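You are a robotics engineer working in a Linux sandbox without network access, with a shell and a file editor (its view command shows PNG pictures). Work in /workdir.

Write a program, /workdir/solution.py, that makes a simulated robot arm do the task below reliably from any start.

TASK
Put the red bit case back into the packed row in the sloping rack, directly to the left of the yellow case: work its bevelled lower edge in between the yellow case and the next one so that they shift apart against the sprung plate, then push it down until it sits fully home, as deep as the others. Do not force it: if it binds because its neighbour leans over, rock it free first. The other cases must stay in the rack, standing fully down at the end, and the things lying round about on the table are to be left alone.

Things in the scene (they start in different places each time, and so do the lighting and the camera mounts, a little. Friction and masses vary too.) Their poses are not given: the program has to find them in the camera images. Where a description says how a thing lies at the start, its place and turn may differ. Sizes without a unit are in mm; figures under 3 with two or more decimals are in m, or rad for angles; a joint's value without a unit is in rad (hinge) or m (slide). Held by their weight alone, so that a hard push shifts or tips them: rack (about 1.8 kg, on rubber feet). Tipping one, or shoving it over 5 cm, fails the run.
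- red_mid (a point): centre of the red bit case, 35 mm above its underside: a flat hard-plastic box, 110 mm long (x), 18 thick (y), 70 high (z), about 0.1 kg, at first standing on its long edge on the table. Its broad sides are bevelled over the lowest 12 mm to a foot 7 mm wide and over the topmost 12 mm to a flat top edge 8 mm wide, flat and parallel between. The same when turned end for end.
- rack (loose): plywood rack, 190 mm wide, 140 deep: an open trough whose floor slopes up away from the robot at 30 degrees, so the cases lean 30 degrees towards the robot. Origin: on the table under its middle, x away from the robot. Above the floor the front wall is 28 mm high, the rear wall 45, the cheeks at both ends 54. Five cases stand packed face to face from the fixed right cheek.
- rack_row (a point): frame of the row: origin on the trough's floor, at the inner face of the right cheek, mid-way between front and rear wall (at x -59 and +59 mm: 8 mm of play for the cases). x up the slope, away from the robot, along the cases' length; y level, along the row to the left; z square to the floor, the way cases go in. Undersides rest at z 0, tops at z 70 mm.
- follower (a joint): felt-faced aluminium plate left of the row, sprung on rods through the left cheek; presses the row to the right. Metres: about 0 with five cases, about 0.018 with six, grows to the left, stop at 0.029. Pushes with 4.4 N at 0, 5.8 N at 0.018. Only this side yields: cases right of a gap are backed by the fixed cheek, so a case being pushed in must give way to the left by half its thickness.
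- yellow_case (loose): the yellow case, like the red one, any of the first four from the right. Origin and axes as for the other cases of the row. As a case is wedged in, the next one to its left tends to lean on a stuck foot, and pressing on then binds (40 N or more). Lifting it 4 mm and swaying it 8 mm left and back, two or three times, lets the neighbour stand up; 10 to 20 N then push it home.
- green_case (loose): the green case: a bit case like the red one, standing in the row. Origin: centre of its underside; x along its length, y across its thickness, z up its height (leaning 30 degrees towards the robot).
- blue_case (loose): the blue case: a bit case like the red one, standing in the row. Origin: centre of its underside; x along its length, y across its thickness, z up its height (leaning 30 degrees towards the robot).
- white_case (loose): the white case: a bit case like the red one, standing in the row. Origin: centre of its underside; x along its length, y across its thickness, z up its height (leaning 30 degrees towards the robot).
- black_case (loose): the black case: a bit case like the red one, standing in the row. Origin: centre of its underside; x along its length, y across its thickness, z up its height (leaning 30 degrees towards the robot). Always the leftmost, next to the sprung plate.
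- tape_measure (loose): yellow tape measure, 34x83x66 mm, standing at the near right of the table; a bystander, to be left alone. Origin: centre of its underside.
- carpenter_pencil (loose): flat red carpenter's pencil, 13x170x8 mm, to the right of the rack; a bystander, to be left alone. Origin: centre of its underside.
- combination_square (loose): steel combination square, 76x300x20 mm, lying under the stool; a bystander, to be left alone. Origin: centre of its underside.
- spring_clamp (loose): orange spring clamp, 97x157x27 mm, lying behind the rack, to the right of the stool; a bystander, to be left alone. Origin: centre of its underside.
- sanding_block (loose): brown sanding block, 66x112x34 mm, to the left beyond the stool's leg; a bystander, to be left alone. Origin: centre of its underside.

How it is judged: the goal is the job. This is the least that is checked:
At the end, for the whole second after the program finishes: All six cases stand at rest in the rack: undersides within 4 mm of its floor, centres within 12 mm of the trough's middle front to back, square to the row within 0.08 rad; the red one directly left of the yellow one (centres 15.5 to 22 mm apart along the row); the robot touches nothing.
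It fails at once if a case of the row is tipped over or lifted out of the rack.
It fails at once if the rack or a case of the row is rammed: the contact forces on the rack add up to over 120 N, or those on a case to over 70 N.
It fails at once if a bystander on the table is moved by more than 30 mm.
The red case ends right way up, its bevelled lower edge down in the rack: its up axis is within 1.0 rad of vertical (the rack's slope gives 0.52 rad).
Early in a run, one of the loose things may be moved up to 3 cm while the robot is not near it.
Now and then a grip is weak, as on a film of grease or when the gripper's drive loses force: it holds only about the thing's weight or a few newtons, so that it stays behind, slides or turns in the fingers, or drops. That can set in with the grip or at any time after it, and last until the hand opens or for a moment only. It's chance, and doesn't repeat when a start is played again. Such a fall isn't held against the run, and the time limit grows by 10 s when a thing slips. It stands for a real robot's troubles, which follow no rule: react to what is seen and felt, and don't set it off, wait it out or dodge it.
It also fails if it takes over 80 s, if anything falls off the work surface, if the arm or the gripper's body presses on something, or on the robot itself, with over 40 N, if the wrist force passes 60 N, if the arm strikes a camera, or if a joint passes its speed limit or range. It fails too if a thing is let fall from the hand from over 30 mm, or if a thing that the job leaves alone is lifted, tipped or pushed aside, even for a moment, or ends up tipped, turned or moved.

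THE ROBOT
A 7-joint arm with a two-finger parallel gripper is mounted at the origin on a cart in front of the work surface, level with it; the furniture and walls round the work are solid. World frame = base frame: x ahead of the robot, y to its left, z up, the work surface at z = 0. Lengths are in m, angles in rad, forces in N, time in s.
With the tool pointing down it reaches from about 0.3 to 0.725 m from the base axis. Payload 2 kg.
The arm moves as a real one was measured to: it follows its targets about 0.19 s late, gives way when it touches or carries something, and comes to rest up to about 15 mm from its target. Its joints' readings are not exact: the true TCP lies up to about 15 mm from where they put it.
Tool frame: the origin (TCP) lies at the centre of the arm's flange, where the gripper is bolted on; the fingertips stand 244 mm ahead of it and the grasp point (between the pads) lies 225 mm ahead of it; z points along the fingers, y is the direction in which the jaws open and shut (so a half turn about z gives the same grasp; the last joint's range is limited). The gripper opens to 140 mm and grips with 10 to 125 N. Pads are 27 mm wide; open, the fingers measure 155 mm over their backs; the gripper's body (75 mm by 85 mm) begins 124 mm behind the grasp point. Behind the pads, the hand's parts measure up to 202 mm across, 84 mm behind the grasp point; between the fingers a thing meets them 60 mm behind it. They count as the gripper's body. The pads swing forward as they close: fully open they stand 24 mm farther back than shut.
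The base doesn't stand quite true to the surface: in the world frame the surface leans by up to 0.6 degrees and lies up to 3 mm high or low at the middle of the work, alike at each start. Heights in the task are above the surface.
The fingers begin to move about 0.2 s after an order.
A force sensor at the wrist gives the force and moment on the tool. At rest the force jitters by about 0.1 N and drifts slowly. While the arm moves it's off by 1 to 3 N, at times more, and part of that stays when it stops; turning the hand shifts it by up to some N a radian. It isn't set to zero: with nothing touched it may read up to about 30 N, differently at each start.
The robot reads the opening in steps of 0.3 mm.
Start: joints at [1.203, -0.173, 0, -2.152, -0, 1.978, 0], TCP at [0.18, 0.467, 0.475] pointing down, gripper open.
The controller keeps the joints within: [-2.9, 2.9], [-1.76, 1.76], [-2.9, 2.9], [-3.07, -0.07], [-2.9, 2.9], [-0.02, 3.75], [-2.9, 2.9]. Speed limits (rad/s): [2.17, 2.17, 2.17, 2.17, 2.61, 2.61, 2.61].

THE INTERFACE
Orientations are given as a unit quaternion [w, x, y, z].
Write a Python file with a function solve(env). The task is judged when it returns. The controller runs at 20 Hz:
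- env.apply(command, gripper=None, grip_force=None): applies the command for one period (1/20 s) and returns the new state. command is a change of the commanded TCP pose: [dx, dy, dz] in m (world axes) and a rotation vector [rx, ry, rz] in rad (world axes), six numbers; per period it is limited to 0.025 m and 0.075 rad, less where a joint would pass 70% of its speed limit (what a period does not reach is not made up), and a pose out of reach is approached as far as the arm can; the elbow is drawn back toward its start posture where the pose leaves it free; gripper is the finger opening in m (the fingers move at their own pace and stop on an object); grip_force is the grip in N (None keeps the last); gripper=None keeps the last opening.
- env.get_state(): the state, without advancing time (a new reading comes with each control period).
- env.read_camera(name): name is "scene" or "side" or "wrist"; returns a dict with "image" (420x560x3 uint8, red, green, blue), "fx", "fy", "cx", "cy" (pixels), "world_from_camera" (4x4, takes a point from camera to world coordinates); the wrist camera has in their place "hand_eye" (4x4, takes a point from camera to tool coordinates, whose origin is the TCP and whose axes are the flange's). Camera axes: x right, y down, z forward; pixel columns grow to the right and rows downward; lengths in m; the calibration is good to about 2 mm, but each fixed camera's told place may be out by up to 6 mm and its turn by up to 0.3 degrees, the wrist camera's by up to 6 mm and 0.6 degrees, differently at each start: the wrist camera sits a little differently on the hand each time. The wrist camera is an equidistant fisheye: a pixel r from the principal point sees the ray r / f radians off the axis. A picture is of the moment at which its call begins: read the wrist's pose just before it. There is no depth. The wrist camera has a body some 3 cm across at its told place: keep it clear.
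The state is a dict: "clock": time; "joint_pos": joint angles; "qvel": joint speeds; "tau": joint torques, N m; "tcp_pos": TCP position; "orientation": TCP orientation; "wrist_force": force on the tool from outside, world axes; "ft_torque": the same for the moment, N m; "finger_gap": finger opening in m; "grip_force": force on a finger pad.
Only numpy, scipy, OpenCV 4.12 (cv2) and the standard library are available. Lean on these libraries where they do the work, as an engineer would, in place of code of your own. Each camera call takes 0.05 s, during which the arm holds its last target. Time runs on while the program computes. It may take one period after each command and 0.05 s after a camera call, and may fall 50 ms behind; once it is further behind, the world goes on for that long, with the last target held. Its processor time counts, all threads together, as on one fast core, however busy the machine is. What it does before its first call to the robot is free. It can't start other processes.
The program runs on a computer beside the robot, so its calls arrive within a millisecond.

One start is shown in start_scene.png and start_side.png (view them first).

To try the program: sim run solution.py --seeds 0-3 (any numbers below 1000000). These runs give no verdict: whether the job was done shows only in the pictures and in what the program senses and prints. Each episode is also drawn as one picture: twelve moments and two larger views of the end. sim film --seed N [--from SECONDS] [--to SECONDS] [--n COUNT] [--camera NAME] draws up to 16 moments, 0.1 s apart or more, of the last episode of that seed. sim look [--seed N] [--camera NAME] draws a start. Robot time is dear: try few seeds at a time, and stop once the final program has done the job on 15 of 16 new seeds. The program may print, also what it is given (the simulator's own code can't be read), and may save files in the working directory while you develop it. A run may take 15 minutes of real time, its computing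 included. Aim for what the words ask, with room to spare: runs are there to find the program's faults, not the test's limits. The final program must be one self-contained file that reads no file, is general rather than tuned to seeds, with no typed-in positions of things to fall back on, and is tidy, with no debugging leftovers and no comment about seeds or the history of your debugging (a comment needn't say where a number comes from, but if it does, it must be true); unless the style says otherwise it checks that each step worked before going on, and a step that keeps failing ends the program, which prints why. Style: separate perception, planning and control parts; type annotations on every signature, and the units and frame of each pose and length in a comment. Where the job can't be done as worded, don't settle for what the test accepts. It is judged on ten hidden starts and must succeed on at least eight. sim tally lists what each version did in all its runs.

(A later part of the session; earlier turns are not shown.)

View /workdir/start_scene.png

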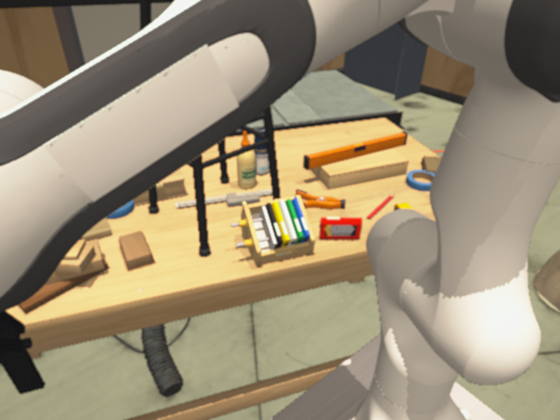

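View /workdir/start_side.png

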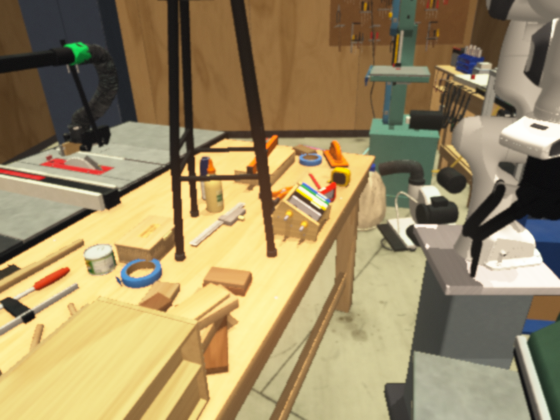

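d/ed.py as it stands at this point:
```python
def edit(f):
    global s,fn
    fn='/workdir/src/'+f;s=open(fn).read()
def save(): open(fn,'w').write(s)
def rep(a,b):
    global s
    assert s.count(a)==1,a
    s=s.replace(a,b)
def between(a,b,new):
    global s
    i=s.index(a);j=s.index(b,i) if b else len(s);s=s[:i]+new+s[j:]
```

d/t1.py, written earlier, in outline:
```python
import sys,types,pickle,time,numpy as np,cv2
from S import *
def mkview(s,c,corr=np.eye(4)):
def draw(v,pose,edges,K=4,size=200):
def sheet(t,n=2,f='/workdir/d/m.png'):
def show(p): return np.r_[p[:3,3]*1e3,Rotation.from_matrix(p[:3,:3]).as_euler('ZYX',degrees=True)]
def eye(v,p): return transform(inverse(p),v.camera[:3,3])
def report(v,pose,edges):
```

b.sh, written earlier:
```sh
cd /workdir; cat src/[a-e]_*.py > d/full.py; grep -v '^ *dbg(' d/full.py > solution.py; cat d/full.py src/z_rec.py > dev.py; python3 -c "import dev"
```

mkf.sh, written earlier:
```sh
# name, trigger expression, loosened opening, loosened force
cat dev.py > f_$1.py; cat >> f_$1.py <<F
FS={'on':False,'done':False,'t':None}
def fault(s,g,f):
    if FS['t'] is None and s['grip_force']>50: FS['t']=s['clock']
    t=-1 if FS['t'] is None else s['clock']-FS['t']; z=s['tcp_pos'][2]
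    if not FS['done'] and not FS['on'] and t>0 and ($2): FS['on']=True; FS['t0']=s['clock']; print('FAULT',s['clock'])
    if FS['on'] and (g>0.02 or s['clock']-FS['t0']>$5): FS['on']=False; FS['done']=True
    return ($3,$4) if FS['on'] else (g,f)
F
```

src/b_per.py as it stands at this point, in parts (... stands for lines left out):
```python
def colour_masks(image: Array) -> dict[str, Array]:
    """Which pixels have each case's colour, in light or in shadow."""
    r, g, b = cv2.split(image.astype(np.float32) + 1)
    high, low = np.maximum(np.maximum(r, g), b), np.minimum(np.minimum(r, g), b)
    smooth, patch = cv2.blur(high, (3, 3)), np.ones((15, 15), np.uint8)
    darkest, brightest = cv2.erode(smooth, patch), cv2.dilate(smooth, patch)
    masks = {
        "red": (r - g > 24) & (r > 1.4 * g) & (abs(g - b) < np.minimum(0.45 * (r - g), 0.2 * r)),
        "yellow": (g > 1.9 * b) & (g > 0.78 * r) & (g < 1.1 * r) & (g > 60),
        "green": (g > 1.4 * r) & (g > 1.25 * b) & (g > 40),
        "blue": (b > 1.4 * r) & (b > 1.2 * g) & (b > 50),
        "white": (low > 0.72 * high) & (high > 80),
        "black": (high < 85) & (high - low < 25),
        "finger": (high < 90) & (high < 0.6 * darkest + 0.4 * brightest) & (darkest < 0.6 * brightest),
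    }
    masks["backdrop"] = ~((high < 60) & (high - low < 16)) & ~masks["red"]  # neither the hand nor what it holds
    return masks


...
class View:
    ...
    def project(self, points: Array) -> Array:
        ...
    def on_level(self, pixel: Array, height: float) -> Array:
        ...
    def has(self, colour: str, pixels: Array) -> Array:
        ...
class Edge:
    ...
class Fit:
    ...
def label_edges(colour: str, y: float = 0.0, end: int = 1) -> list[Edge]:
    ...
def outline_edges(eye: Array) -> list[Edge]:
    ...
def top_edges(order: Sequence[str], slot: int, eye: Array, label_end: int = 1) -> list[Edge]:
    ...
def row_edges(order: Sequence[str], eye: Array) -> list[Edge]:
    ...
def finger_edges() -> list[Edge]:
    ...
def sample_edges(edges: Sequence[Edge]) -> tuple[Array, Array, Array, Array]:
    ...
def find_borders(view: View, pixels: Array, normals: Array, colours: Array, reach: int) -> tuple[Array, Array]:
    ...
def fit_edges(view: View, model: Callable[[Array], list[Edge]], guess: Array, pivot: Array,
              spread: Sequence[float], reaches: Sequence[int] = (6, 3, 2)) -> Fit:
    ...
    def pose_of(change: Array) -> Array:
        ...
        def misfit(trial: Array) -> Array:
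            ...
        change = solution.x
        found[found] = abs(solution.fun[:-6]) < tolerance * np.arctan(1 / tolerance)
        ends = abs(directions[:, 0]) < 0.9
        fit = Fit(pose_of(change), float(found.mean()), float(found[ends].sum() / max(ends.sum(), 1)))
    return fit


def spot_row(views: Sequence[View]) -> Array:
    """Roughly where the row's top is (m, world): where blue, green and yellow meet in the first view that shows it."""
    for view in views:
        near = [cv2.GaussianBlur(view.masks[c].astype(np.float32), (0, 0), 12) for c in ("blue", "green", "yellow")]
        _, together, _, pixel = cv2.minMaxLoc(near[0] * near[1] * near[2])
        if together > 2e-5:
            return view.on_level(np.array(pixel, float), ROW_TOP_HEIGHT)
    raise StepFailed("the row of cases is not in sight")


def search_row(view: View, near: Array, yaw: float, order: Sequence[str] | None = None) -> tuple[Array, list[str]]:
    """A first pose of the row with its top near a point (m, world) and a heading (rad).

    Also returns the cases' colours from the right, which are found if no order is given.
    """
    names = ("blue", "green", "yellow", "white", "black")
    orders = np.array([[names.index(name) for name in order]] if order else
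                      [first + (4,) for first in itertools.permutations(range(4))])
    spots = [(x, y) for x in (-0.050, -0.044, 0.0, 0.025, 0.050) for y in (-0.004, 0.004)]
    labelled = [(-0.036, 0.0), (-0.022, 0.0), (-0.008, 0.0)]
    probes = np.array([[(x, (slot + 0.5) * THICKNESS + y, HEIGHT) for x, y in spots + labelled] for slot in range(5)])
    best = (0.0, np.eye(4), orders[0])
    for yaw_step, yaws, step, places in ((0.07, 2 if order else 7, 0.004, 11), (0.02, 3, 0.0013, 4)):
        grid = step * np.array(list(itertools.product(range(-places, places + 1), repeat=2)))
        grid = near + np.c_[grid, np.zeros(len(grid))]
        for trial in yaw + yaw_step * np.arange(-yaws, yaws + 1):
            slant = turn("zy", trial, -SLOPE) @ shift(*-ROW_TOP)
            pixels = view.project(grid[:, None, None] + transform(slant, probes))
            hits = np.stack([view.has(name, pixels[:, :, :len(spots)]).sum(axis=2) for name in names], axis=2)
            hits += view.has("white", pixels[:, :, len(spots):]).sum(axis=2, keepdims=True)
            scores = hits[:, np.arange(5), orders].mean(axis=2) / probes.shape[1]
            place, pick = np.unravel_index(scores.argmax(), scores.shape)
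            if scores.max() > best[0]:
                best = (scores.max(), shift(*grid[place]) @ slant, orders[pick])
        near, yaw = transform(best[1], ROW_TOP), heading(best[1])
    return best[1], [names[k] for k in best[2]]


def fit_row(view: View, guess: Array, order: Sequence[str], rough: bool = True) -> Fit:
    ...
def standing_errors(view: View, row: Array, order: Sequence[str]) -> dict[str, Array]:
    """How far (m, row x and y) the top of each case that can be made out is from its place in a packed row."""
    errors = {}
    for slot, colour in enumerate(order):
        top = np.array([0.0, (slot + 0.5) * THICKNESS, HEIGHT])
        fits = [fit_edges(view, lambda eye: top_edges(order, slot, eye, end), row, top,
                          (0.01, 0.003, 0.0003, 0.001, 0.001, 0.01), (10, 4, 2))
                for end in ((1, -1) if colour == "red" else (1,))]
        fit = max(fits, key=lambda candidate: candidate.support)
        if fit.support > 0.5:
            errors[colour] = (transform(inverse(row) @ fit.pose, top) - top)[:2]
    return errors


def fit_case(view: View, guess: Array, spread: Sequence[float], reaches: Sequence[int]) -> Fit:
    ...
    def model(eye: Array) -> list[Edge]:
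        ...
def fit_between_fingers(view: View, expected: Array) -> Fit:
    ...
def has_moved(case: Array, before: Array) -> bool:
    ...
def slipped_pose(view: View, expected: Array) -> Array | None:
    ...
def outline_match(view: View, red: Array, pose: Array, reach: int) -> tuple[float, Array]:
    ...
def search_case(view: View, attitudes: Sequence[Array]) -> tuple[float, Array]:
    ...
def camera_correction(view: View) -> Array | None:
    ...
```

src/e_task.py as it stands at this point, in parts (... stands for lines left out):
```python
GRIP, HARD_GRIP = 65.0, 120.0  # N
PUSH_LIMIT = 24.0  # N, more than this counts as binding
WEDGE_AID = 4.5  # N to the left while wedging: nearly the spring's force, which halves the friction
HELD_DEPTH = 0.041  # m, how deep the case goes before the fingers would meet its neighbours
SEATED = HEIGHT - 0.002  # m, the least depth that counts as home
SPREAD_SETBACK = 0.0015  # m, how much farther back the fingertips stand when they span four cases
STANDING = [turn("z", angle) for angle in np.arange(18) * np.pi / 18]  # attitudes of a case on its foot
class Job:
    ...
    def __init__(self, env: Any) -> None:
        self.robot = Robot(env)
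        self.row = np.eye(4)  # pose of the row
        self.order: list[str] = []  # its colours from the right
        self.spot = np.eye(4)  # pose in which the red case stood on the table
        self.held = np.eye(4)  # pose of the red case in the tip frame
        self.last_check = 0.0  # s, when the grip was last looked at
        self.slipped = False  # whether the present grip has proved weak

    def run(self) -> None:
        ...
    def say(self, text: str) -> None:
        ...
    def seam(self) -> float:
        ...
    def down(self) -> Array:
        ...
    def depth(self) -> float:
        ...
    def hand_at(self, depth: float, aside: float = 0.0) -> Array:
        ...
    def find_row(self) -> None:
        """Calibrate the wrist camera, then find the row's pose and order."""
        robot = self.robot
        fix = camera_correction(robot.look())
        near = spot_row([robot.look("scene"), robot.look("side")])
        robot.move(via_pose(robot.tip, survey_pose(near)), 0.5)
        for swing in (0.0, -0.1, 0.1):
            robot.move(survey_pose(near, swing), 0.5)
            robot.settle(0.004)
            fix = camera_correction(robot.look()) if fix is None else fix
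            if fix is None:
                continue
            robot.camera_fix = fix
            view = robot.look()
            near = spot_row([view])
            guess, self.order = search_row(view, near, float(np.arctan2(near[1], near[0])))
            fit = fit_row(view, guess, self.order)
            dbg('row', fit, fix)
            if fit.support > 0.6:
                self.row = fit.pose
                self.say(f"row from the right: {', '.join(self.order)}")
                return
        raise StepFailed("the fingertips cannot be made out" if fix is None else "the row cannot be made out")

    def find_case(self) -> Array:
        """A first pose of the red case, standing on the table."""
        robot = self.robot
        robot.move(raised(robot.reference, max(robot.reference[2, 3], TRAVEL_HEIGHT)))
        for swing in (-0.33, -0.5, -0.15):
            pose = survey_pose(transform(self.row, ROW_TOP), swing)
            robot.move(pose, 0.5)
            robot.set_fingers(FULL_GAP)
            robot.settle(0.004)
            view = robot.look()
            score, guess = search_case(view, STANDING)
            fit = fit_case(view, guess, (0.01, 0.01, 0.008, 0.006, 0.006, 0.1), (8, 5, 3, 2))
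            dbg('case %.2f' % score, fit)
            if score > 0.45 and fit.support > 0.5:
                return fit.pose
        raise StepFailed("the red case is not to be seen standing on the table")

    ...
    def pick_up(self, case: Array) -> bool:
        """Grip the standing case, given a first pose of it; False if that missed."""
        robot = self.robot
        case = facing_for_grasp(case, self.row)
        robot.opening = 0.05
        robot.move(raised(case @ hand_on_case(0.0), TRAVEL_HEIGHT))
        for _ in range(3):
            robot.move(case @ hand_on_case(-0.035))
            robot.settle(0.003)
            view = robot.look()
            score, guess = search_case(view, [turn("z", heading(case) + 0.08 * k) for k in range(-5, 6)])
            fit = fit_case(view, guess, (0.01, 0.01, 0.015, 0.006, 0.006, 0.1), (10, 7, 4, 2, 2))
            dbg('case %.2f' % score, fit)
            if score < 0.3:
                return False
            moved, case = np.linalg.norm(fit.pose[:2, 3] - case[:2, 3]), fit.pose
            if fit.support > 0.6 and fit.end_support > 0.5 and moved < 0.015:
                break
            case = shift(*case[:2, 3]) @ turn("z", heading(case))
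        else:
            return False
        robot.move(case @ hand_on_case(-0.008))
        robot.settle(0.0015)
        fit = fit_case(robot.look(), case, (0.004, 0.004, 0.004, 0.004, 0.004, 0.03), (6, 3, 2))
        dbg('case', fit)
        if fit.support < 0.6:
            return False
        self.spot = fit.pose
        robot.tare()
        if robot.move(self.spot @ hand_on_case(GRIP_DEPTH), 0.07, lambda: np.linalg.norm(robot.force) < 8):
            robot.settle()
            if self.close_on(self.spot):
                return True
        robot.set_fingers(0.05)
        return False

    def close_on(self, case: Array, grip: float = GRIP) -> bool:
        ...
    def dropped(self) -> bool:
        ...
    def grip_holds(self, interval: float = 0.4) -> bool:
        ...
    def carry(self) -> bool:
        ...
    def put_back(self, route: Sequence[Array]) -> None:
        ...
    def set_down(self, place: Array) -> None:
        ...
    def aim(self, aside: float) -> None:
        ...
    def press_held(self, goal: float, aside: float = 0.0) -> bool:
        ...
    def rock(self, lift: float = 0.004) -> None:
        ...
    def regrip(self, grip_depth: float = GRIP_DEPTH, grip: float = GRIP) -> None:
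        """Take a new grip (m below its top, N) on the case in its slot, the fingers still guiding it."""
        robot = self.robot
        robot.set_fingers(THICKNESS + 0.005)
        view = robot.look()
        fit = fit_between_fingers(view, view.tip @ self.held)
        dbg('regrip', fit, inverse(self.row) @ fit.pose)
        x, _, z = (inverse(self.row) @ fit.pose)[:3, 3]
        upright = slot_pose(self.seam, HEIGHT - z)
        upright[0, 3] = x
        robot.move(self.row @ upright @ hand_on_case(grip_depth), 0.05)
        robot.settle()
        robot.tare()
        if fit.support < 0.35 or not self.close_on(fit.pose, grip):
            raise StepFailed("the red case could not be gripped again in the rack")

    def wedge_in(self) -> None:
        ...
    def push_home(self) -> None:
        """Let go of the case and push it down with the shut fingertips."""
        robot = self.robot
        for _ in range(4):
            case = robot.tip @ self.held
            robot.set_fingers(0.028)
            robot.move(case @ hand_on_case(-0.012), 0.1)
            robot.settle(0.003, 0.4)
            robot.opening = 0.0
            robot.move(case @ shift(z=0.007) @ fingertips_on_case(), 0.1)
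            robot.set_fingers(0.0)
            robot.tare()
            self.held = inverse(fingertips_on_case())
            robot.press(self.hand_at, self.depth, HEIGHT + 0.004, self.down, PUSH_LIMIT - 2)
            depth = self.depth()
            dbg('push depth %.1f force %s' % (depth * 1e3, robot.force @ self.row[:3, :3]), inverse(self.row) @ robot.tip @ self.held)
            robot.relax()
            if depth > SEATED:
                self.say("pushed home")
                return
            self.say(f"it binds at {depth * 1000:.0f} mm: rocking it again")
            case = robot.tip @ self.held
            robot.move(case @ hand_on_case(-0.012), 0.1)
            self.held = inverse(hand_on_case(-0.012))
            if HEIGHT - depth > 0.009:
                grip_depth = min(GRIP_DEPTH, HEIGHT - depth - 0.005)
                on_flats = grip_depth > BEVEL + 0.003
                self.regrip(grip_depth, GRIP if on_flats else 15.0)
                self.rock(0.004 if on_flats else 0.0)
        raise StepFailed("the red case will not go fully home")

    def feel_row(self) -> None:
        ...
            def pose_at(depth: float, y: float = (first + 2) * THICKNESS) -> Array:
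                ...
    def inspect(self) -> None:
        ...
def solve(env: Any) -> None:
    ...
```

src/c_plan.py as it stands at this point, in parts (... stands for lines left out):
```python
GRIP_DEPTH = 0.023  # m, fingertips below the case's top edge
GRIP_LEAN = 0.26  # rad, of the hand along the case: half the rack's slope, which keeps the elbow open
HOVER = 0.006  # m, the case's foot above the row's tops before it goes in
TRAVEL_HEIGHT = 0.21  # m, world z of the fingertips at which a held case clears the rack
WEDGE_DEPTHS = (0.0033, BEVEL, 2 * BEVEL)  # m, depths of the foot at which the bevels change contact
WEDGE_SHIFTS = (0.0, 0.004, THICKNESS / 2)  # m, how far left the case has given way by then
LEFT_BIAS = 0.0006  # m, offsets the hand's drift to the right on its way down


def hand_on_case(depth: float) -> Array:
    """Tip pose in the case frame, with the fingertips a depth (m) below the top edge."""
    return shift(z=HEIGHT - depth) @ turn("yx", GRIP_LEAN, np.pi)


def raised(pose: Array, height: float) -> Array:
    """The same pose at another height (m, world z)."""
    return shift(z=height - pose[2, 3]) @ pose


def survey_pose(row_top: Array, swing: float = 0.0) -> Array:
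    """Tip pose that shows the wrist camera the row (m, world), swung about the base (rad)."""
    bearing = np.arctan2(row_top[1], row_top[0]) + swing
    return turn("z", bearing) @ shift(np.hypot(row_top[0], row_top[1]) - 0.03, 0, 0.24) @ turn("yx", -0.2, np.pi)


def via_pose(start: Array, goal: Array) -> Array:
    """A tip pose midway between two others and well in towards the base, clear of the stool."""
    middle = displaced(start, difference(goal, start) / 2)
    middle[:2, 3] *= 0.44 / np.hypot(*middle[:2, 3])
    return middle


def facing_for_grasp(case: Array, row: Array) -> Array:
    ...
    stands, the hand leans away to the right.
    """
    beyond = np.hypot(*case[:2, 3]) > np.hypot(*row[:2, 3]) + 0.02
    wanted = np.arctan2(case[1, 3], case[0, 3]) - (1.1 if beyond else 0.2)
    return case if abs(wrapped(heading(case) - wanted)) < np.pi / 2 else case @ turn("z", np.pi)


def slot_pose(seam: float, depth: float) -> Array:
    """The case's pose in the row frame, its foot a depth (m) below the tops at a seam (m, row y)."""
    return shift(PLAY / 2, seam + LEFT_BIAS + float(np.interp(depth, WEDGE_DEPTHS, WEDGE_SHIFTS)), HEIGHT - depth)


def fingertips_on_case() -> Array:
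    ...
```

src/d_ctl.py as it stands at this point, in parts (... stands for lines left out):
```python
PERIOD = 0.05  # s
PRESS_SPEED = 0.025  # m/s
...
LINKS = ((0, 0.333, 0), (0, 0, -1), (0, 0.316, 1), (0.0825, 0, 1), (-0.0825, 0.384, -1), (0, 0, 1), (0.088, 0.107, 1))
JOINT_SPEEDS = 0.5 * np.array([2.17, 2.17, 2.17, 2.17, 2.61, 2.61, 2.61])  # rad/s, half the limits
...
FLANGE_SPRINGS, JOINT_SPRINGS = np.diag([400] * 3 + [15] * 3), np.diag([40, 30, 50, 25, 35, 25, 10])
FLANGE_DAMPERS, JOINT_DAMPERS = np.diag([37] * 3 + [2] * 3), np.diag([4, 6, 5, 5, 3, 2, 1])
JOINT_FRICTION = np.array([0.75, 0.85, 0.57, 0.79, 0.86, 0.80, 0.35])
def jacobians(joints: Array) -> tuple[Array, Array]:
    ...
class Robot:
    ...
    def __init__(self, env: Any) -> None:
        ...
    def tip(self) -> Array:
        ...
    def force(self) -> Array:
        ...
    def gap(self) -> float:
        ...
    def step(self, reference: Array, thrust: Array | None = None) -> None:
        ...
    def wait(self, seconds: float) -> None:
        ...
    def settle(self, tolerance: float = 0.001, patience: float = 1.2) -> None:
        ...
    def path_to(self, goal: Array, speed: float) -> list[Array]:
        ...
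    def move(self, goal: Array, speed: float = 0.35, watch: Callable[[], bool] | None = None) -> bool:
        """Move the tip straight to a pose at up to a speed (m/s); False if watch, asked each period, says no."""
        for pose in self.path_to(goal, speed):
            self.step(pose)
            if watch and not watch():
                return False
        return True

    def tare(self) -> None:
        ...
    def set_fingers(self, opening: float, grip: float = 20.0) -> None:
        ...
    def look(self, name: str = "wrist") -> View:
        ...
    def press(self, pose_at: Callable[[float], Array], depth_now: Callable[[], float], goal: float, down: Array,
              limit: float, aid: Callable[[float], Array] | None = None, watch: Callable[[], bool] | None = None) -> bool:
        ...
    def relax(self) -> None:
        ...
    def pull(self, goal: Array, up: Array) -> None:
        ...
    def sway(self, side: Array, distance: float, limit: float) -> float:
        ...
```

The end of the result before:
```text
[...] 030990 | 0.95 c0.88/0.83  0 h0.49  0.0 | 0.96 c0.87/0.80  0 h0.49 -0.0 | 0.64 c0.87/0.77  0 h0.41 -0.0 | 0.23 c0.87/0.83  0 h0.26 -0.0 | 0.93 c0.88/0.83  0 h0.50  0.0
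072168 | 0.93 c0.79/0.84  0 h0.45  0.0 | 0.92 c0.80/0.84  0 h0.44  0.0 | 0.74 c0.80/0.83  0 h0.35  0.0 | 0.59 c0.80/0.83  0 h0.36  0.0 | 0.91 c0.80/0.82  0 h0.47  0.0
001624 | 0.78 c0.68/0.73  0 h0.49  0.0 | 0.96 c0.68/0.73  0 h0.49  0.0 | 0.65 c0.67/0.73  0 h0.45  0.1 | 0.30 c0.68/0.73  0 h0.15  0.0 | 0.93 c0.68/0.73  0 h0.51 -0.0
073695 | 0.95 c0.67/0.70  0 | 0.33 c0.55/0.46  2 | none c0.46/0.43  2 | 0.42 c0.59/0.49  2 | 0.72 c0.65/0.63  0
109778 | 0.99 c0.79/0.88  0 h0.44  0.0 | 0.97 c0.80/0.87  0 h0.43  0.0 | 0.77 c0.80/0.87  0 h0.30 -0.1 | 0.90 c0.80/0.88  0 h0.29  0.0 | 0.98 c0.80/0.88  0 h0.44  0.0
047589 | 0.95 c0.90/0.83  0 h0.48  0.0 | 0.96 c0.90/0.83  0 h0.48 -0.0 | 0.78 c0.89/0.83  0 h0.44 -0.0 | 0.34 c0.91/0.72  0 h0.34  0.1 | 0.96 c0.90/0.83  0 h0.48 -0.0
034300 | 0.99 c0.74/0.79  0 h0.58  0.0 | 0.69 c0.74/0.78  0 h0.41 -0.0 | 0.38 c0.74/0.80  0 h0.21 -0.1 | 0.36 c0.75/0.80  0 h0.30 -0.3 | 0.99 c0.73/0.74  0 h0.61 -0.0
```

```bash
cd /workdir/d; python3 - <<'E'
from ed import *
edit('b_per.py')
rep("(g > 1.9 * b) & (g > 0.78 * r)","(g > 1.85 * b) & (g > 0.72 * r)")
rep("(g > 1.4 * r) & (g > 1.25 * b)","(g > 1.15 * r) & (g > 1.2 * b) & (g - r > 12)")
rep("(b > 1.4 * r) & (b > 1.2 * g)","(b > 1.3 * r) & (b > 1.15 * g)")
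rep("(low > 0.72 * high)","(low > 0.62 * high)")
rep("(high < 85) & (high - low < 25)","(high < 100) & (high - low < 0.15 * high + 18)")
save()
E
OMP_NUM_THREADS=1 python3 t8.py; cd ..; for s in $(seq 0 39); do sim look --seed $s; done | awk '{print $2}' > d/sl.txt; cd d; python3 -c "
from t1 import *
l,p=pickle.load(open('p1.pkl','rb'));n,s,c=p[0]
for f in open('sl.txt').read().split():
      c['image']=cv2.imread(f)[...,::-1].copy();v=mkview(s,c);near = [cv2.GaussianBlur(v.masks[c].astype(np.float32), (0, 0), 12) for c in ('blue', 'green', 'yellow')];m=cv2.minMaxLoc(near[0]*near[1]*near[2]);print('%.1e'%m[1],m[3],end='; ')
print()
import glob
for f in glob.glob('r_*.pkl'):
  l,V=load(f)
  try: print(spot_row([V[1]]),spot_row([V[3]]),spot_row([V[2]]))
  except Exception as e: print(e)
"
```

```text
065939 | 0.98 c0.79/0.87  0 h0.45  0.0 | 0.98 c0.79/0.89  0 h0.42  0.0 | 0.75 c0.79/0.89  0 h0.38 -0.1 | 0.98 c0.80/0.87  0 h0.44 -0.0 | 0.96 c0.80/0.87  0 h0.46  0.0
163218 | 0.94 c0.76/0.77  0 h0.50  0.0 | 0.89 c0.51/0.67  0 h0.42  0.0 | 0.55 c0.45/0.31 110 h0.38  0.0 | 0.93 c0.78/0.75  0 h0.50  0.0 | 0.94 c0.77/0.76  0 h0.49  0.0
006747 | 0.98 c0.64/0.85  0 h0.47  0.0 | 0.98 c0.65/0.84  0 h0.47  0.0 | 0.80 c0.65/0.84  0 h0.37 -0.0 | 0.99 c0.65/0.84  0 h0.47 -0.0 | 1.00 c0.65/0.85  0 h0.47  0.0
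038642 | 0.98 c0.92/0.78  0 h0.46  0.0 | 0.98 c0.92/0.78  0 h0.45 -0.0 | 0.83 c0.92/0.77  0 h0.42 -0.0 | 0.98 c0.92/0.77  0 h0.46 -0.0 | 0.95 c0.92/0.78  0 h0.46  0.0
030990 | 0.96 c0.88/0.83  0 h0.49  0.0 | 0.96 c0.87/0.80  0 h0.49 -0.0 | 0.88 c0.87/0.77  0 h0.47 -0.0 | 0.94 c0.87/0.83  0 h0.49  0.0 | 0.93 c0.88/0.83  0 h0.50  0.0
072168 | 0.93 c0.79/0.84  0 h0.47  0.0 | 0.93 c0.80/0.85  0 h0.45  0.0 | 0.84 c0.80/0.84  0 h0.38  0.0 | 0.95 c0.80/0.84  0 h0.45 -0.0 | 0.91 c0.80/0.82  0 h0.47  0.0
001624 | 0.98 c0.68/0.73  0 h0.51  0.0 | 0.95 c0.68/0.73  0 h0.51 -0.1 | 0.90 c0.67/0.73  0 h0.48 -0.1 | 0.96 c0.68/0.73  0 h0.50 -0.0 | 0.93 c0.68/0.73  0 h0.51  0.0
073695 | 0.98 c0.67/0.70  0 | 0.50 c0.55/0.46  2 | 0.50 c0.46/0.43  3 | 0.83 c0.59/0.49  2 | 0.80 c0.65/0.63  0
109778 | 0.99 c0.79/0.88  0 h0.44  0.0 | 0.95 c0.80/0.87  0 h0.43  0.0 | 0.85 c0.80/0.88  0 h0.35 -0.0 | 0.99 c0.80/0.88  0 h0.44 -0.0 | 0.98 c0.80/0.88  0 h0.45  0.0
047589 | 0.96 c0.90/0.83  0 h0.48  0.0 | 0.98 c0.90/0.85  0 h0.48 -0.0 | 0.96 c0.89/0.85  0 h0.48 -0.0 | 0.95 c0.91/0.82  0 h0.48 -0.0 | 0.96 c0.90/0.83  0 h0.48 -0.0
034300 | 0.99 c0.74/0.79  0 h0.61  0.0 | 0.92 c0.74/0.78  0 h0.60 -0.0 | 0.66 c0.74/0.79  0 h0.47 -0.1 | 1.00 c0.75/0.80  0 h0.61 -0.0 | 0.97 c0.73/0.74  0 h0.61 -0.0
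1.4e-03 (281, 205); 3.0e-03 (283, 213); 3.1e-03 (305, 204); 1.9e-03 (307, 207); 2.1e-03 (299, 204); 1.5e-03 (321, 208); 1.4e-03 (303, 210); 2.2e-03 (297, 213); 1.6e-03 (282, 221); 1.4e-03 (281, 211); 9.8e-04 (308, 204); 2.6e-03 (297, 211); 2.6e-03 (276, 217); 1.6e-03 (278, 207); 9.1e-04 (302, 206); 1.6e-03 (275, 215); 1.3e-03 (312, 205); 1.6e-03 (289, 207); 1.5e-03 (285, 218); 2.0e-03 (283, 218); 1.4e-03 (296, 208); 2.5e-03 (285, 207); 1.8e-03 (312, 206); 2.3e-03 (298, 199); 2.9e-03 (285, 216); 3.0e-03 (305, 213); 1.3e-03 (308, 203); 1.2e-03 (290, 204); 1.9e-03 (274, 214); 2.2e-03 (289, 215); 2.0e-03 (277, 207); 1.2e-03 (346, 197); 1.9e-03 (303, 213); 1.1e-03 (300, 206); 1.8e-03 (291, 218); 2.0e-03 (284, 205); 1.6e-03 (289, 208); 2.4e-03 (305, 207); 1.8e-03 (326, 201); 2.2e-03 (282, 205); 
[ 0.5  -0.17  0.11] [ 0.51 -0.18  0.11] [ 0.5  -0.18  0.11]
[ 0.48 -0.22  0.11] [ 0.49 -0.24  0.11] [ 0.26 -0.44  0.11]
[ 0.49 -0.2   0.11] [ 0.5  -0.22  0.11] [ 0.49 -0.2   0.11]
[ 0.46 -0.17  0.11] [ 0.49 -0.19  0.11] [ 0.47 -0.19  0.11]
[ 0.46 -0.23  0.11] [ 0.49 -0.26  0.11] [ 0.48 -0.22  0.11]
[ 0.49 -0.15  0.11] [ 0.51 -0.16  0.11] [ 0.49 -0.18  0.11]
[ 0.48 -0.25  0.11] [ 0.49 -0.27  0.11] [ 0.48 -0.28  0.11]
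[ 0.47 -0.22  0.11] [ 0.49 -0.24  0.11] [ 0.48 -0.28  0.11]
[ 0.49 -0.2   0.11] [ 0.5  -0.22  0.11] [ 0.48 -0.21  0.11]
[ 0.49 -0.19  0.11] [ 0.52 -0.21  0.11] [ 0.51 -0.19  0.11]
[ 0.48 -0.21  0.11] [ 0.5  -0.23  0.11] [ 0.49 -0.23  0.11]
```

```bash
cd /workdir/d; python3 - <<'E'
from ed import *
edit('b_per.py')
between("def spot_row","def search_row",'''def spot_row(view: View) -> Array:
    """Roughly where the row's top is (m, world): where blue, green and yellow meet."""
    near = [cv2.GaussianBlur(view.masks[c].astype(np.float32), (0, 0), 12) for c in ("blue", "green", "yellow")]
    _, together, _, pixel = cv2.minMaxLoc(near[0] * near[1] * near[2])
    if together < 1e-5:
        raise StepFailed("the row of cases is not in sight")
    return view.on_level(np.array(pixel, float), ROW_TOP_HEIGHT)


''')
save()
edit('e_task.py')
rep('spot_row([robot.look("scene"), robot.look("side")])','spot_row(robot.look("scene"))')
rep("spot_row([view])","spot_row(view)")
rep("            if fit.support > 0.6:\n                self.row","            if fit.support > 0.5:\n                self.row")
rep("score > 0.45 and fit.support > 0.5","score > 0.45 and fit.support > 0.42")
rep("fit.support > 0.6 and fit.end_support > 0.5 and moved","fit.support > 0.5 and fit.end_support > 0.45 and moved")
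rep("        if fit.support < 0.6:\n            return False","        if fit.support < 0.5:\n            return False")
save()
E
cd ..; sh b.sh; sh mkf.sh a "t>3.0" 0.0 25 99; sh mkf.sh b "t>6.5 and s['tcp_pos'][2]<0.395" 0.0176 10 99
(sim run f_a.py --seeds 9; sim run f_b.py --seeds 12; sim run dev.py --seeds 24) | tee d/out.txt
```

```text
seed 9: ran (42.68 s, 0.13 s of it while the program computed)
  peaks (forces smoothed over 0.04 s; joint_speed as a share of its limit): {'wrist_N': 20.83, 'joint_speed': 0.42}
  printed:
          [3.1] row [ 519.3 -243.3   50.   -15.1  -30.    -1.7] 0.97/0.93 [ 0.4  3.5  2.7 -0.   0.  -0. ]
      3.1 s  row from the right: blue, green, white, yellow, black
          [5.0] case 0.66 [ 493.3 -350.1    3.5    7.7    0.2   -0.2] 0.68/0.84
          [9.1] case 0.93 [ 491.6 -347.6    5.6 -172.8   -0.     0.5] 0.98/0.97
          [9.9] case [ 491.7 -347.1    5.  -172.8   -0.1    0.7] 0.97/0.96
          [11.8] close 0.0139 66 [ 492.2 -347.2    4.7 -172.8   -0.1    1. ] 0.66/0.72 [ -0.1   0.1  48.1  -0.1  15.  179.8]
    FAULT 14.75
          [18.4] row [ 519.2 -241.2   50.   -14.9  -30.    -1.7] 0.42/0.38 [ 521.  -242.3   48.7  -17.4  -30.     0. ]
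          [19.2] aim [ 519.2 -240.4   50.2  -14.7  -30.    -1.8] 0.45/0.42 [ 3.4 71.7 81.1 -0.2  0.1 -0. ]
          [19.9] aim [ 519.4 -240.4   49.8  -14.8  -30.    -1.7] 0.45/0.41 [ 3.9 72.6 76.4  0.  -0.  -0. ]
          [23.5] press True depth 40.3 force [ 0.08 -1.18 16.18]
     23.7 s  rocking at 41 mm
          [25.4] sway 7.1
          [26.3] sway 7.8
          [27.1] sway 7.2
          [27.6] press True depth 41.6 force [ 0.32 -1.01  5.42]
     27.9 s  wedged in
          [33.4] push depth 69.4 force [-1.63  1.52 20.67] [ 2.2 82.5  0.6  0.   0.1  0. ]
     33.5 s  pushed home
          [35.9] feel 69.8 [-1.66  0.16 13.37]
          [37.8] feel 69.5 [-1.5  -0.1  13.65]
          [39.6] feel 69.1 [-0.8   0.14 13.24]
          [41.2] final [ 517.5 -239.7   49.5  -15.1  -29.9   -1.2] 0.96/0.88
          [41.2] blue [-0.1  0.1] green [-0.1  0.1] white [-0.2 -0. ] yellow [-0.2 -0.2] red [ 4.1 -0. ] black [0.5 0.3]
     41.2 s  done; row from the right: blue, green, white, yellow, red, black
    REC d/r_073364.pkl
seed 9 drawn, picture: /workdir/pics/film_21_9.png
1 run
seed 12: ran (54.58 s, 0.17 s of it while the program computed)
  peaks (forces smoothed over 0.04 s; joint_speed as a share of its limit): {'wrist_N': 23.28, 'joint_speed': 0.52}
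  printed:
          [3.0] row [ 490.2 -192.7   48.5  -25.6  -30.    -0.5] 0.97/0.90 [ 1.7 -0.   5.3 -0.  -0.   0. ]
      3.0 s  row from the right: yellow, blue, green, white, black
          [4.8] case 0.88 [ 570.5 -378.7    5.9  121.1    0.2    0.2] 0.75/0.95
          [9.6] case 0.96 [ 565.2 -375.8    3.2  -59.2   -0.1   -0.2] 0.99/1.00
          [10.5] case [ 565.3 -374.9    2.5  -59.1   -0.2   -0.3] 1.00/1.00
          [12.3] close 0.0139 66 [ 565.  -374.7    1.8  -58.8   -0.3   -0.5] 0.70/0.76 [   0.5   -0.1   49.    -0.2   14.9 -179.9]
          [26.4] row [ 488.6 -190.7   49.8  -25.3  -30.    -0.8] 0.37/0.40 [ 482.  -191.5   48.1  -29.1  -30.     0. ]
          [28.1] aim [ 488.4 -189.7   49.8  -25.4  -30.    -0.7] 0.38/0.40 [ 1.9 17.6 80.1  0.1  0.3  0. ]
    FAULT 28.575
          [29.6] aim [ 488.7 -189.6   49.1  -25.4  -30.    -0.7] 0.38/0.39 [ 2.7 18.  76.2  0.   0.2  0. ]
          [31.3] held 0.0177 6 [   0.5   -0.1   49.    -0.2   14.9 -179.9]
          [31.3] press False depth -5.3 force [ 0.01  0.09 -0.05]
     31.5 s  the grip is weak: taking a new one
          [32.7] regrip [ 470.  -158.8  108.8  -25.3  -30.1   -0.8] 0.83/0.79 [ 3.9 19.  67.   0.1 -0.1  0. ]
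          [33.7] close 0.0142 65 [ 470.  -159.3  108.7  -25.4  -30.2   -0.8] 0.71/0.75 [  -0.2    0.    47.4    0.    15.  -179.9]
          [36.7] press False depth 39.1 force [-1.6  -0.8  23.53]
     36.9 s  rocking at 39 mm, where it binds
          [38.6] sway 7.7
          [39.5] sway 7.6
          [40.3] sway 7.7
          [40.9] press True depth 40.8 force [-1.3  -1.41  7.55]
     41.1 s  wedged in
          [45.5] push depth 70.1 force [-2.25  1.18 22.78] [-1.2 27.6 -0.1  0.   0.5 -0.1]
     45.7 s  pushed home
          [47.7] feel 69.7 [-2.8   0.17 15.54]
          [49.8] feel 69.5 [-2.37  1.27 14.97]
          [51.5] feel 69.4 [-1.91  0.75 14.41]
          [53.1] final [ 488.4 -187.9   48.8  -25.6  -30.2   -0.6] 0.97/0.91
          [53.1] yellow [-0.3 -0. ] red [3.9 0. ] blue [-0.1  0.1] green [0.1 0.1] white [0.1 0. ] black [ 0.3 -0.1]
     53.1 s  done; row from the right: yellow, red, blue, green, white, black
    REC d/r_057656.pkl
seed 12 drawn, picture: /workdir/pics/film_22_12.png
1 run
seed 24: ran (34.52 s, 0.07 s of it while the program computed)
  peaks (forces smoothed over 0.04 s; joint_speed as a share of its limit): {'wrist_N': 2.45, 'joint_speed': 0.53}
  printed:
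          [3.0] row [ 510.3 -234.5   49.9  -19.8  -30.    -2. ] 0.95/0.85 [ 5.1 -4.  -0.4  0.2 -0.   0. ]
      3.0 s  row from the right: white, yellow, green, blue, black
          [4.9] case 0.68 [ 605.4 -417.1    6.6  129.4    0.1    0.2] 0.61/0.71
          [16.3] case 0.60 [ 588.8 -396.    -9.8  -50.5    0.     0.2] 0.20/0.06
          [18.1] case 0.45 [ 590.7 -397.4   -9.9  -48.5    0.     0.1] 0.08/0.00
          [19.6] case 0.45 [ 604.8 -413.6   -7.4  -48.7   -0.1    0. ] 0.25/0.29
          [28.3] case 0.38 [ 614.9 -408.3    4.6  144.7    0.     0.1] 0.28/0.39
          [30.6] case 0.29 [ 413.3 -511.8   -4.2   83.3    0.    -0. ] 0.21/0.12
          [33.2] case 0.41 [ 608.4 -410.6   12.   136.5    0.     0. ] 0.27/0.40
    Stopped: the red case is not to be seen standing on the table.
    REC d/r_027163.pkl
seed 24 drawn, picture: /workdir/pics/film_23_24.png
1 run
```

```bash
cd /workdir/d; python3 -c "
import pickle,numpy as np
np.set_printoptions(precision=2,suppress=True,linewidth=200)
l,p=pickle.load(open('r_027163.pkl','rb'))
for c,g,s in l[90:420:25]: print(round(s['clock'],1),s['tcp_pos'],s['joint_pos'],s['tau'])
l,p=pickle.load(open('r_073364.pkl','rb'));print([round(s['grip_force']) for c,g,s in l if 14.5<s['clock']<16])
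import glob
for f in glob.glob('r_*.pkl'):
  l,p=pickle.load(open(f,'rb'));Q=np.array([s['joint_pos'] for c,g,s in l]);print(f,Q.min(0),Q.max(0))
"; cd ..; sim film --seed 24 --from 7 --to 18 --n 4 --camera scene
```

View /workdir/pics/film_23_24.png

```text
4.8 [ 0.35 -0.28  0.48] [-0.3  -0.41 -0.35 -2.4  -0.18  2.2   0.14] [ -1.55 -16.8    3.77  23.46   1.03   3.55  -0.32]
6.1 [ 0.38 -0.3   0.48] [-0.41 -0.26 -0.23 -2.26 -0.08  2.16  0.09] [ -1.26 -21.33   1.95  24.71   1.06   1.92   0.15]
7.3 [ 0.49 -0.36  0.47] [-0.5   0.15 -0.15 -1.77  0.04  1.91  0.11] [ -1.58 -35.18  -0.7   24.71   1.62   1.54  -0.06]
8.6 [ 0.59 -0.43  0.45] [-0.6   0.77 -0.07 -0.83  0.08  1.41  0.19] [ -0.88 -45.55   0.8   20.57   1.55  -0.01   0.37]
9.8 [ 0.61 -0.44  0.44] [-0.64  0.97  0.01 -0.51  0.06  1.3   0.24] [ -0.87 -52.9    1.79  22.95   0.12   1.07   0.13]
11.1 [ 0.6  -0.42  0.42] [-0.64  0.98  0.04 -0.54  0.04  1.2   0.14] [ -0.01 -55.94   1.04  21.41   0.87   2.43  -0.36]
12.3 [ 0.61 -0.43  0.39] [-0.64  0.92  0.03 -0.72  0.04  1.32  0.13] [ -0.98 -55.13   1.37  21.83   1.46   2.26  -0.33]
13.6 [ 0.61 -0.43  0.36] [-0.64  0.9   0.03 -0.83  0.04  1.42  0.13] [ -1.03 -55.24   1.24  22.17   1.29   2.3   -0.33]
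14.8 [ 0.61 -0.43  0.34] [-0.64  0.9   0.03 -0.88  0.04  1.47  0.13] [ -1.01 -55.15   1.15  22.27   1.16   2.3   -0.37]
16.1 [ 0.61 -0.43  0.33] [-0.64  0.9   0.03 -0.89  0.04  1.47  0.13] [ -1.01 -55.16   1.12  22.27   1.13   2.26  -0.38]
17.4 [ 0.59 -0.41  0.33] [-0.64  0.77  0.04 -1.13  0.04  1.58  0.12] [  0.03 -52.82   1.71  22.27   1.54   2.26  -0.28]
18.7 [ 0.59 -0.41  0.33] [-0.64  0.77  0.04 -1.13  0.04  1.58  0.11] [  0.37 -52.39   1.82  23.03   1.17   2.09  -0.35]
20.0 [ 0.59 -0.41  0.34] [-0.64  0.77  0.04 -1.11  0.04  1.56  0.1 ] [  0.42 -56.99   1.86  26.31   1.31   0.74  -0.28]
21.2 [ 0.58 -0.4   0.43] [-0.64  0.7   0.04 -0.98  0.04  1.38  0.1 ] [ -0.25 -52.02   1.49  22.12   1.48   2.3   -0.36]
[66, 66, 66, 66, 66, 66, 66, 66, 66, 66, 66, 66, 66, 66, 66, 66, 66, 66, 66, 66, 66, 66, 66, 66, 66, 66]
r_034300.pkl [-1.   -0.57 -0.43 -2.63 -0.26  1.69 -0.03] [ 1.2   0.42  0.18 -1.63  0.26  2.7   0.66]
r_047589.pkl [-0.89 -0.58 -0.46 -2.64 -0.27  1.54 -0.01] [ 1.2   0.74  0.16 -1.03  0.28  2.7   0.98]
r_163218.pkl [-0.9  -0.57 -0.44 -2.63 -0.27  1.71 -0.  ] [ 1.2   0.45  0.2  -1.6   0.25  2.68  0.72]
r_057656.pkl [-0.65 -0.62 -0.4  -2.72 -0.27  1.27 -0.  ] [ 1.2   0.93  0.09 -0.58  0.18  2.68  0.41]
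r_109778.pkl [-0.9  -0.64 -0.41 -2.69 -0.29  1.76 -0.02] [ 1.2   0.46  0.2  -1.6   0.3   2.69  0.94]
r_027163.pkl [-0.81 -0.57 -0.42 -2.51 -0.26  1.2  -0.07] [ 1.2   0.98  0.1  -0.51  0.08  2.21  0.24]
r_006747.pkl [-0.75 -0.61 -0.45 -2.63 -0.29  1.59 -0.06] [ 1.2   0.51  0.08 -1.46  0.11  2.69  0.21]
r_001624.pkl [-0.71 -0.57 -0.41 -2.69 -0.26  1.54 -0.26] [ 1.2   0.6   0.16 -1.29  0.09  2.7   0.18]
r_030990.pkl [-0.96 -0.56 -0.47 -2.61 -0.27  1.95 -0.13] [ 1.2   0.34  0.13 -1.82  0.35  2.7   1.4 ]
r_065939.pkl [-1.01 -0.58 -0.45 -2.66 -0.28  1.96 -0.2 ] [ 1.2   0.37  0.13 -1.78  0.35  2.69  1.45]
r_072168.pkl [-0.93 -0.56 -0.45 -2.64 -0.26  1.98 -0.05] [ 1.2   0.33  0.11 -1.87  0.36  2.7   1.89]
r_073364.pkl [-0.71 -0.57 -0.43 -2.61 -0.26  1.98 -0.1 ] [ 1.2   0.2   0.04 -2.08  0.36  2.7   2.18]
r_073695.pkl [-0.59 -0.56 -0.44 -2.5  -0.26  1.98 -0.  ] [ 1.2  -0.17 -0.   -2.15  0.    2.22  0.17]
r_038642.pkl [-0.53 -0.58 -0.44 -2.62 -0.27  1.77 -0.77] [ 1.2   0.34  0.08 -1.78  0.01  2.7   0.21]
picture: /workdir/pics/part_0_24.png
```

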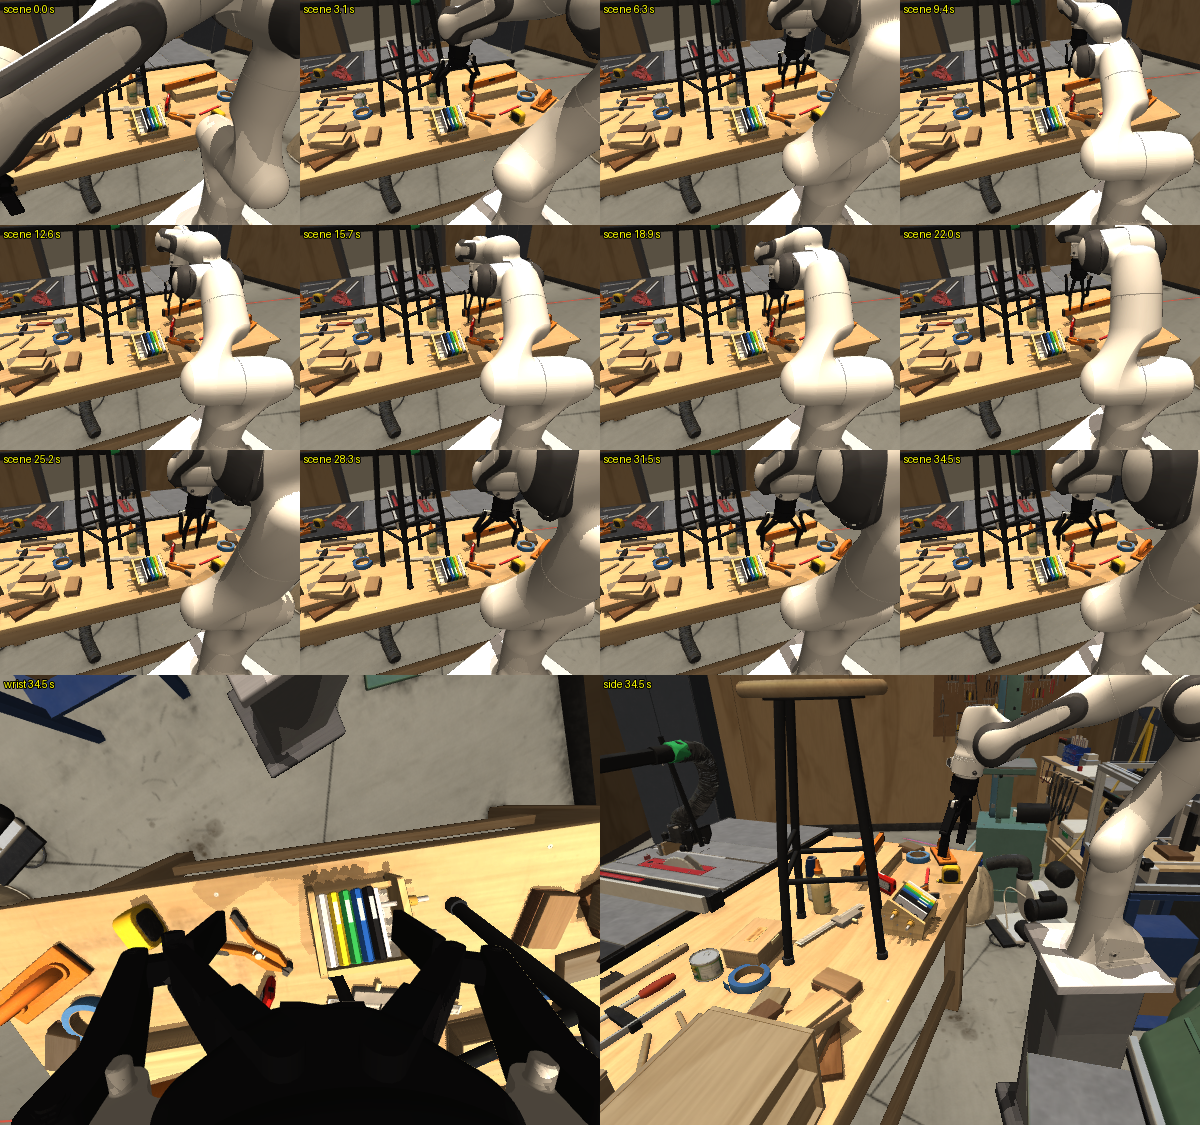

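```bash
cd /workdir/d; python3 - <<'E'
from ed import *
edit('c_plan.py')
rep('''def hand_on_case(depth: float) -> Array:
    """Tip pose in the case frame, with the fingertips a depth (m) below the top edge."""
    return shift(z=HEIGHT - depth) @ turn("yx", GRIP_LEAN, np.pi)''','''def hand_on_case(depth: float, lean: float = GRIP_LEAN) -> Array:
    """Tip pose in the case frame: fingertips a depth (m) below the top edge, hand leaning (rad) towards +x."""
    return shift(z=HEIGHT - depth) @ turn("yx", lean, np.pi)''')
between("def survey_pose","def via_pose",'''def survey_pose(row_top: Array, swing: float = 0.0, out: float = 0.0) -> Array:
    """Tip pose that shows the wrist camera the row (m, world), then swung about the base (rad) and moved out (m)."""
    bearing, radius = np.arctan2(row_top[1], row_top[0]) + swing, np.hypot(row_top[0], row_top[1]) - 0.03 + out
    return turn("z", bearing) @ shift(radius, 0, 0.24) @ turn("yx", -0.2, np.pi)


''')
rep("def slot_pose",'''def lean_for_grasp(case: Array) -> float:
    """The hand's lean (rad) on the case at a pose: the usual one, unless that would stretch the arm."""
    radius = np.hypot(*case[:2, 3])
    outward = float(case[:2, 0] @ case[:2, 3]) / radius
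    if outward <= 0:
        return GRIP_LEAN
    return float(np.clip((EASY_REACH - radius) / (WRIST_TO_TIP * outward), 0.0, GRIP_LEAN))


def slot_pose''')
rep("HOVER =","EASY_REACH = 0.69  # m from the base axis, for the top of the last link\nWRIST_TO_TIP = 0.35  # m, from there to the fingertips\nHOVER =")
save()
edit('d_ctl.py')
rep('''        for pose in self.path_to(goal, speed):
            self.step(pose)
''','''        for pose in self.path_to(goal, speed):
            self.step(pose)
            dbg('stray %.0f' % (1e3 * np.linalg.norm(self.tip[:3, 3] - self.recent[1][:3, 3])), quiet=np.linalg.norm(self.tip[:3, 3] - self.recent[1][:3, 3]) < 0.02)
            if np.linalg.norm(self.tip[:3, 3] - self.recent[1][:3, 3]) > 0.05:
                raise StepFailed("the arm does not follow: it is blocked or out of reach")
''')
save()
edit('e_task.py')
rep('''        for swing in (-0.33, -0.5, -0.15):
            pose = survey_pose(transform(self.row, ROW_TOP), swing)
            robot.move(pose, 0.5)
''','''        for swing, out in ((-0.33, 0.04), (-0.5, 0.04), (-0.27, 0.09), (-0.15, 0.0)):
            robot.move(survey_pose(transform(self.row, ROW_TOP), swing, out), 0.5)
''')
rep("        robot.opening = 0.05\n        robot.move(raised(case @ hand_on_case(0.0),","        lean = self.lean = lean_for_grasp(case)\n        dbg('lean %.2f' % lean)\n        robot.opening = 0.05\n        robot.move(raised(case @ hand_on_case(0.0, lean),")
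rep("robot.move(case @ hand_on_case(-0.035))","robot.move(case @ hand_on_case(-0.035, lean))")
rep("hand_on_case(-0.008)","hand_on_case(-0.008, lean)")
rep("self.spot @ hand_on_case(GRIP_DEPTH)","self.spot @ hand_on_case(GRIP_DEPTH, lean)")
rep("upright @ hand_on_case(grip_depth)","upright @ hand_on_case(grip_depth, self.lean)")
rep("        self.last_check = 0.0","        self.lean = GRIP_LEAN  # rad, of the hand on the case\n        self.last_check = 0.0")
rep('''            robot.move(case @ hand_on_case(-0.012), 0.1)
            robot.settle(0.003, 0.4)
            robot.opening = 0.0
''','''            robot.move(case @ hand_on_case(-0.012, self.lean), 0.1)
            robot.settle(0.003, 0.4)
            robot.opening, self.lean = 0.0, GRIP_LEAN
''')
save()
E
cd ..; sh b.sh; cat dev.py > f_e.py; cat >> f_e.py <<'E'
FS={'t':None,'done':False}
_step=Robot.step
def step(self,*a):
    _step(self,*a); s=self.state
    if FS['t'] is None and s['grip_force']>50: FS['t']=s['clock']
    if FS['t'] and not FS['done'] and s['clock']-FS['t']>3.0:
        if self.opening>0.02: FS['done']=True
        else:
            if round(s['clock']*20)%10==0: print('true grip',s['grip_force'],s['finger_gap'])
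            self.state=dict(s,grip_force=28.0)
Robot.step=step
E
(sim run dev.py --seeds 24; sim run f_e.py --seeds 35) | tee d/out.txt
```

```text
seed 24: ran (43.84 s, 0.14 s of it while the program computed)
  peaks (forces smoothed over 0.04 s; joint_speed as a share of its limit): {'wrist_N': 20.14, 'joint_speed': 0.41}
  printed:
          [3.0] row [ 510.3 -234.5   49.9  -19.8  -30.    -2. ] 0.95/0.85 [ 5.1 -4.  -0.4  0.2 -0.   0. ]
      3.0 s  row from the right: white, yellow, green, blue, black
          [4.9] case 0.74 [ 605.3 -417.3    5.5  129.5    0.1    0.2] 0.73/0.90
          [4.9] lean 0.00
          [8.1] case 0.94 [ 603.2 -414.4    4.8  -50.8   -0.2   -0.2] 0.86/0.76
          [8.8] case [ 603.4 -413.5    4.7  -50.7   -0.1   -0.2] 0.97/0.96
          [11.4] close 0.0139 67 [ 604.1 -413.6    3.9  -50.6   -0.1   -0. ] 0.72/0.75 [ -0.3  -0.   48.7  -0.   -0.1 179.9]
          [19.8] row [ 509.5 -229.3   51.9  -19.7  -30.1   -2. ] 0.49/0.33 [ 505.7 -226.6   48.5  -22.   -30.    -0. ]
          [20.6] aim [ 509.3 -228.3   52.2  -19.6  -30.1   -1.9] 0.49/0.37 [ 3.5 35.4 81.2 -0.2  0.1 -0. ]
          [22.1] aim [ 509.7 -228.1   51.8  -19.5  -30.1   -2. ] 0.50/0.40 [ 3.5 36.3 76.1 -0.1  0.  -0. ]
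          [25.4] press True depth 40.7 force [-0.37 -2.63 14.4 ]
     25.6 s  rocking at 41 mm
          [27.4] sway 7.8
          [28.2] sway 7.1
          [29.1] sway 7.3
          [29.6] press True depth 40.7 force [ 0.03 -1.    5.11]
     29.8 s  wedged in
          [35.2] push depth 72.4 force [-1.26  0.41 20.15] [ 1.  47.1 -2.4  0.2  0.4  0.1]
     35.4 s  pushed home
          [37.4] feel 71.8 [-2.31 -0.85 12.69]
          [39.1] feel 71.3 [-1.97  1.07 14.05]
          [40.8] feel 70.8 [-2.74  0.79 14.47]
          [42.4] final [ 509.2 -230.3   49.4  -19.6  -30.2   -1.8] 0.97/0.91
          [42.4] white [-0.3  0. ] yellow [-0. -0.] red [5.7 0. ] green [-0. -0.] blue [-0. -0.] black [0.  0.1]
     42.4 s  done; row from the right: white, yellow, red, green, blue, black
    REC d/r_027163.pkl
seed 24 drawn, picture: /workdir/pics/film_24_24.png
1 run
seed 35: ran (62.28 s, 4.88 s of it while the program computed)
  peaks (forces smoothed over 0.04 s; joint_speed as a share of its limit): {'wrist_N': 23.33, 'joint_speed': 0.42}
  printed:
          [3.2] row [ 507.7 -232.6   49.8  -12.3  -30.    -0.8] 0.96/0.90 [-3.6  1.5 -2.9  0.3 -0.   0. ]
      3.2 s  row from the right: blue, yellow, green, white, black
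          [5.0] case 0.90 [ 575.8 -385.1    7.3   92.4    0.4    0.1] 0.82/0.90
          [5.0] lean 0.00
          [7.6] case 0.94 [ 575.9 -382.9    2.9  -87.6   -0.3   -0.2] 0.97/0.96
          [8.6] case [ 576.3 -382.     2.9  -87.5   -0.5   -0.3] 0.94/0.90
          [10.7] close 0.0142 66 [ 577.4 -381.8    3.5  -87.5   -0.7   -0.1] 0.56/0.50 [  0.6  -0.2  47.3  -0.1   0.2 180. ]
          [12.6] stray 34
          [12.7] stray 26
          [13.6] held 0.0142 66 [  0.6  -0.2  47.3  -0.1   0.2 180. ]
     13.6 s  the grip is weak: putting the case down
    true grip 124.93080463608294 0.010428
          [14.0] held 0.0104 125 [  0.6  -0.2  47.3  -0.1   0.2 180. ]
    true grip 124.97992552481719 0.010428
    true grip 124.97042803443946 0.010428
          [15.4] held 0.0104 125 [  0.6  -0.2  47.3  -0.1   0.2 180. ]
    true grip 124.98240717617136 0.010428
          [16.2] held 0.0104 125 [  0.6  -0.2  47.3  -0.1   0.2 180. ]
    true grip 124.98056320489468 0.010428
    true grip 124.98215126523519 0.010428
    true grip 124.98173962164856 0.010428
          [22.6] case 0.90 [ 576.3 -388.     7.2   92.1    0.5    0.2] 0.83/0.90
          [22.6] lean 0.00
          [25.1] case 0.93 [ 577.3 -385.4    2.9  -87.6   -0.3   -0.1] 0.99/0.99
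          [25.9] case [ 577.5 -384.7    2.8  -87.5   -0.5   -0.1] 0.94/0.90
          [27.7] close 0.0142 66 [ 578.1 -384.1    3.5  -87.5   -0.8    0. ] 0.56/0.50 [  1.1  -0.2  47.3   0.    0.3 180. ]
          [29.6] stray 32
          [29.6] stray 26
          [36.4] row [ 507.3 -228.4   50.1  -12.3  -30.    -0.8] 0.45/0.33 [ 503.9 -227.2   49.2  -11.1  -30.     0. ]
          [37.3] aim [ 507.3 -227.5   50.1  -12.2  -30.    -0.9] 0.49/0.42 [ 3.9 35.5 81.8 -0.4  0.   0. ]
          [39.0] aim [ 507.3 -227.3   50.   -12.2  -30.    -0.9] 0.49/0.43 [ 3.5 36.2 75.8 -0.1  0.  -0. ]
          [43.7] press True depth 42.3 force [ 0.26 -2.18 17.01]
     43.9 s  rocking at 43 mm
          [45.6] sway 8.2
          [46.5] sway 7.3
          [47.5] sway 7.8
          [48.1] press True depth 41.2 force [-0.05 -0.94  5.68]
     48.3 s  wedged in
          [53.8] push depth 71.2 force [-4.42  0.25 22.93] [ 0.5 46.5 -1.2 -0.2  0.5  0.1]
     54.0 s  pushed home
          [55.6] feel 70.8 [-3.02  0.44 14.97]
          [57.5] feel 70.7 [-2.88 -0.3  14.88]
          [59.2] feel 70.5 [-3.49 -0.02 15.06]
          [60.8] final [ 506.6 -227.2   48.   -12.2  -30.    -0.8] 0.98/0.94
          [60.8] blue [-0. -0.] yellow [ 0. -0.] red [ 4.9 -0. ] green [-0.2  0.1] white [-0.2  0. ] black [ 0.3 -0. ]
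     60.8 s  done; row from the right: blue, yellow, red, green, white, black
    REC d/r_083087.pkl
seed 35 drawn, picture: /workdir/pics/film_25_35.png
1 run
```

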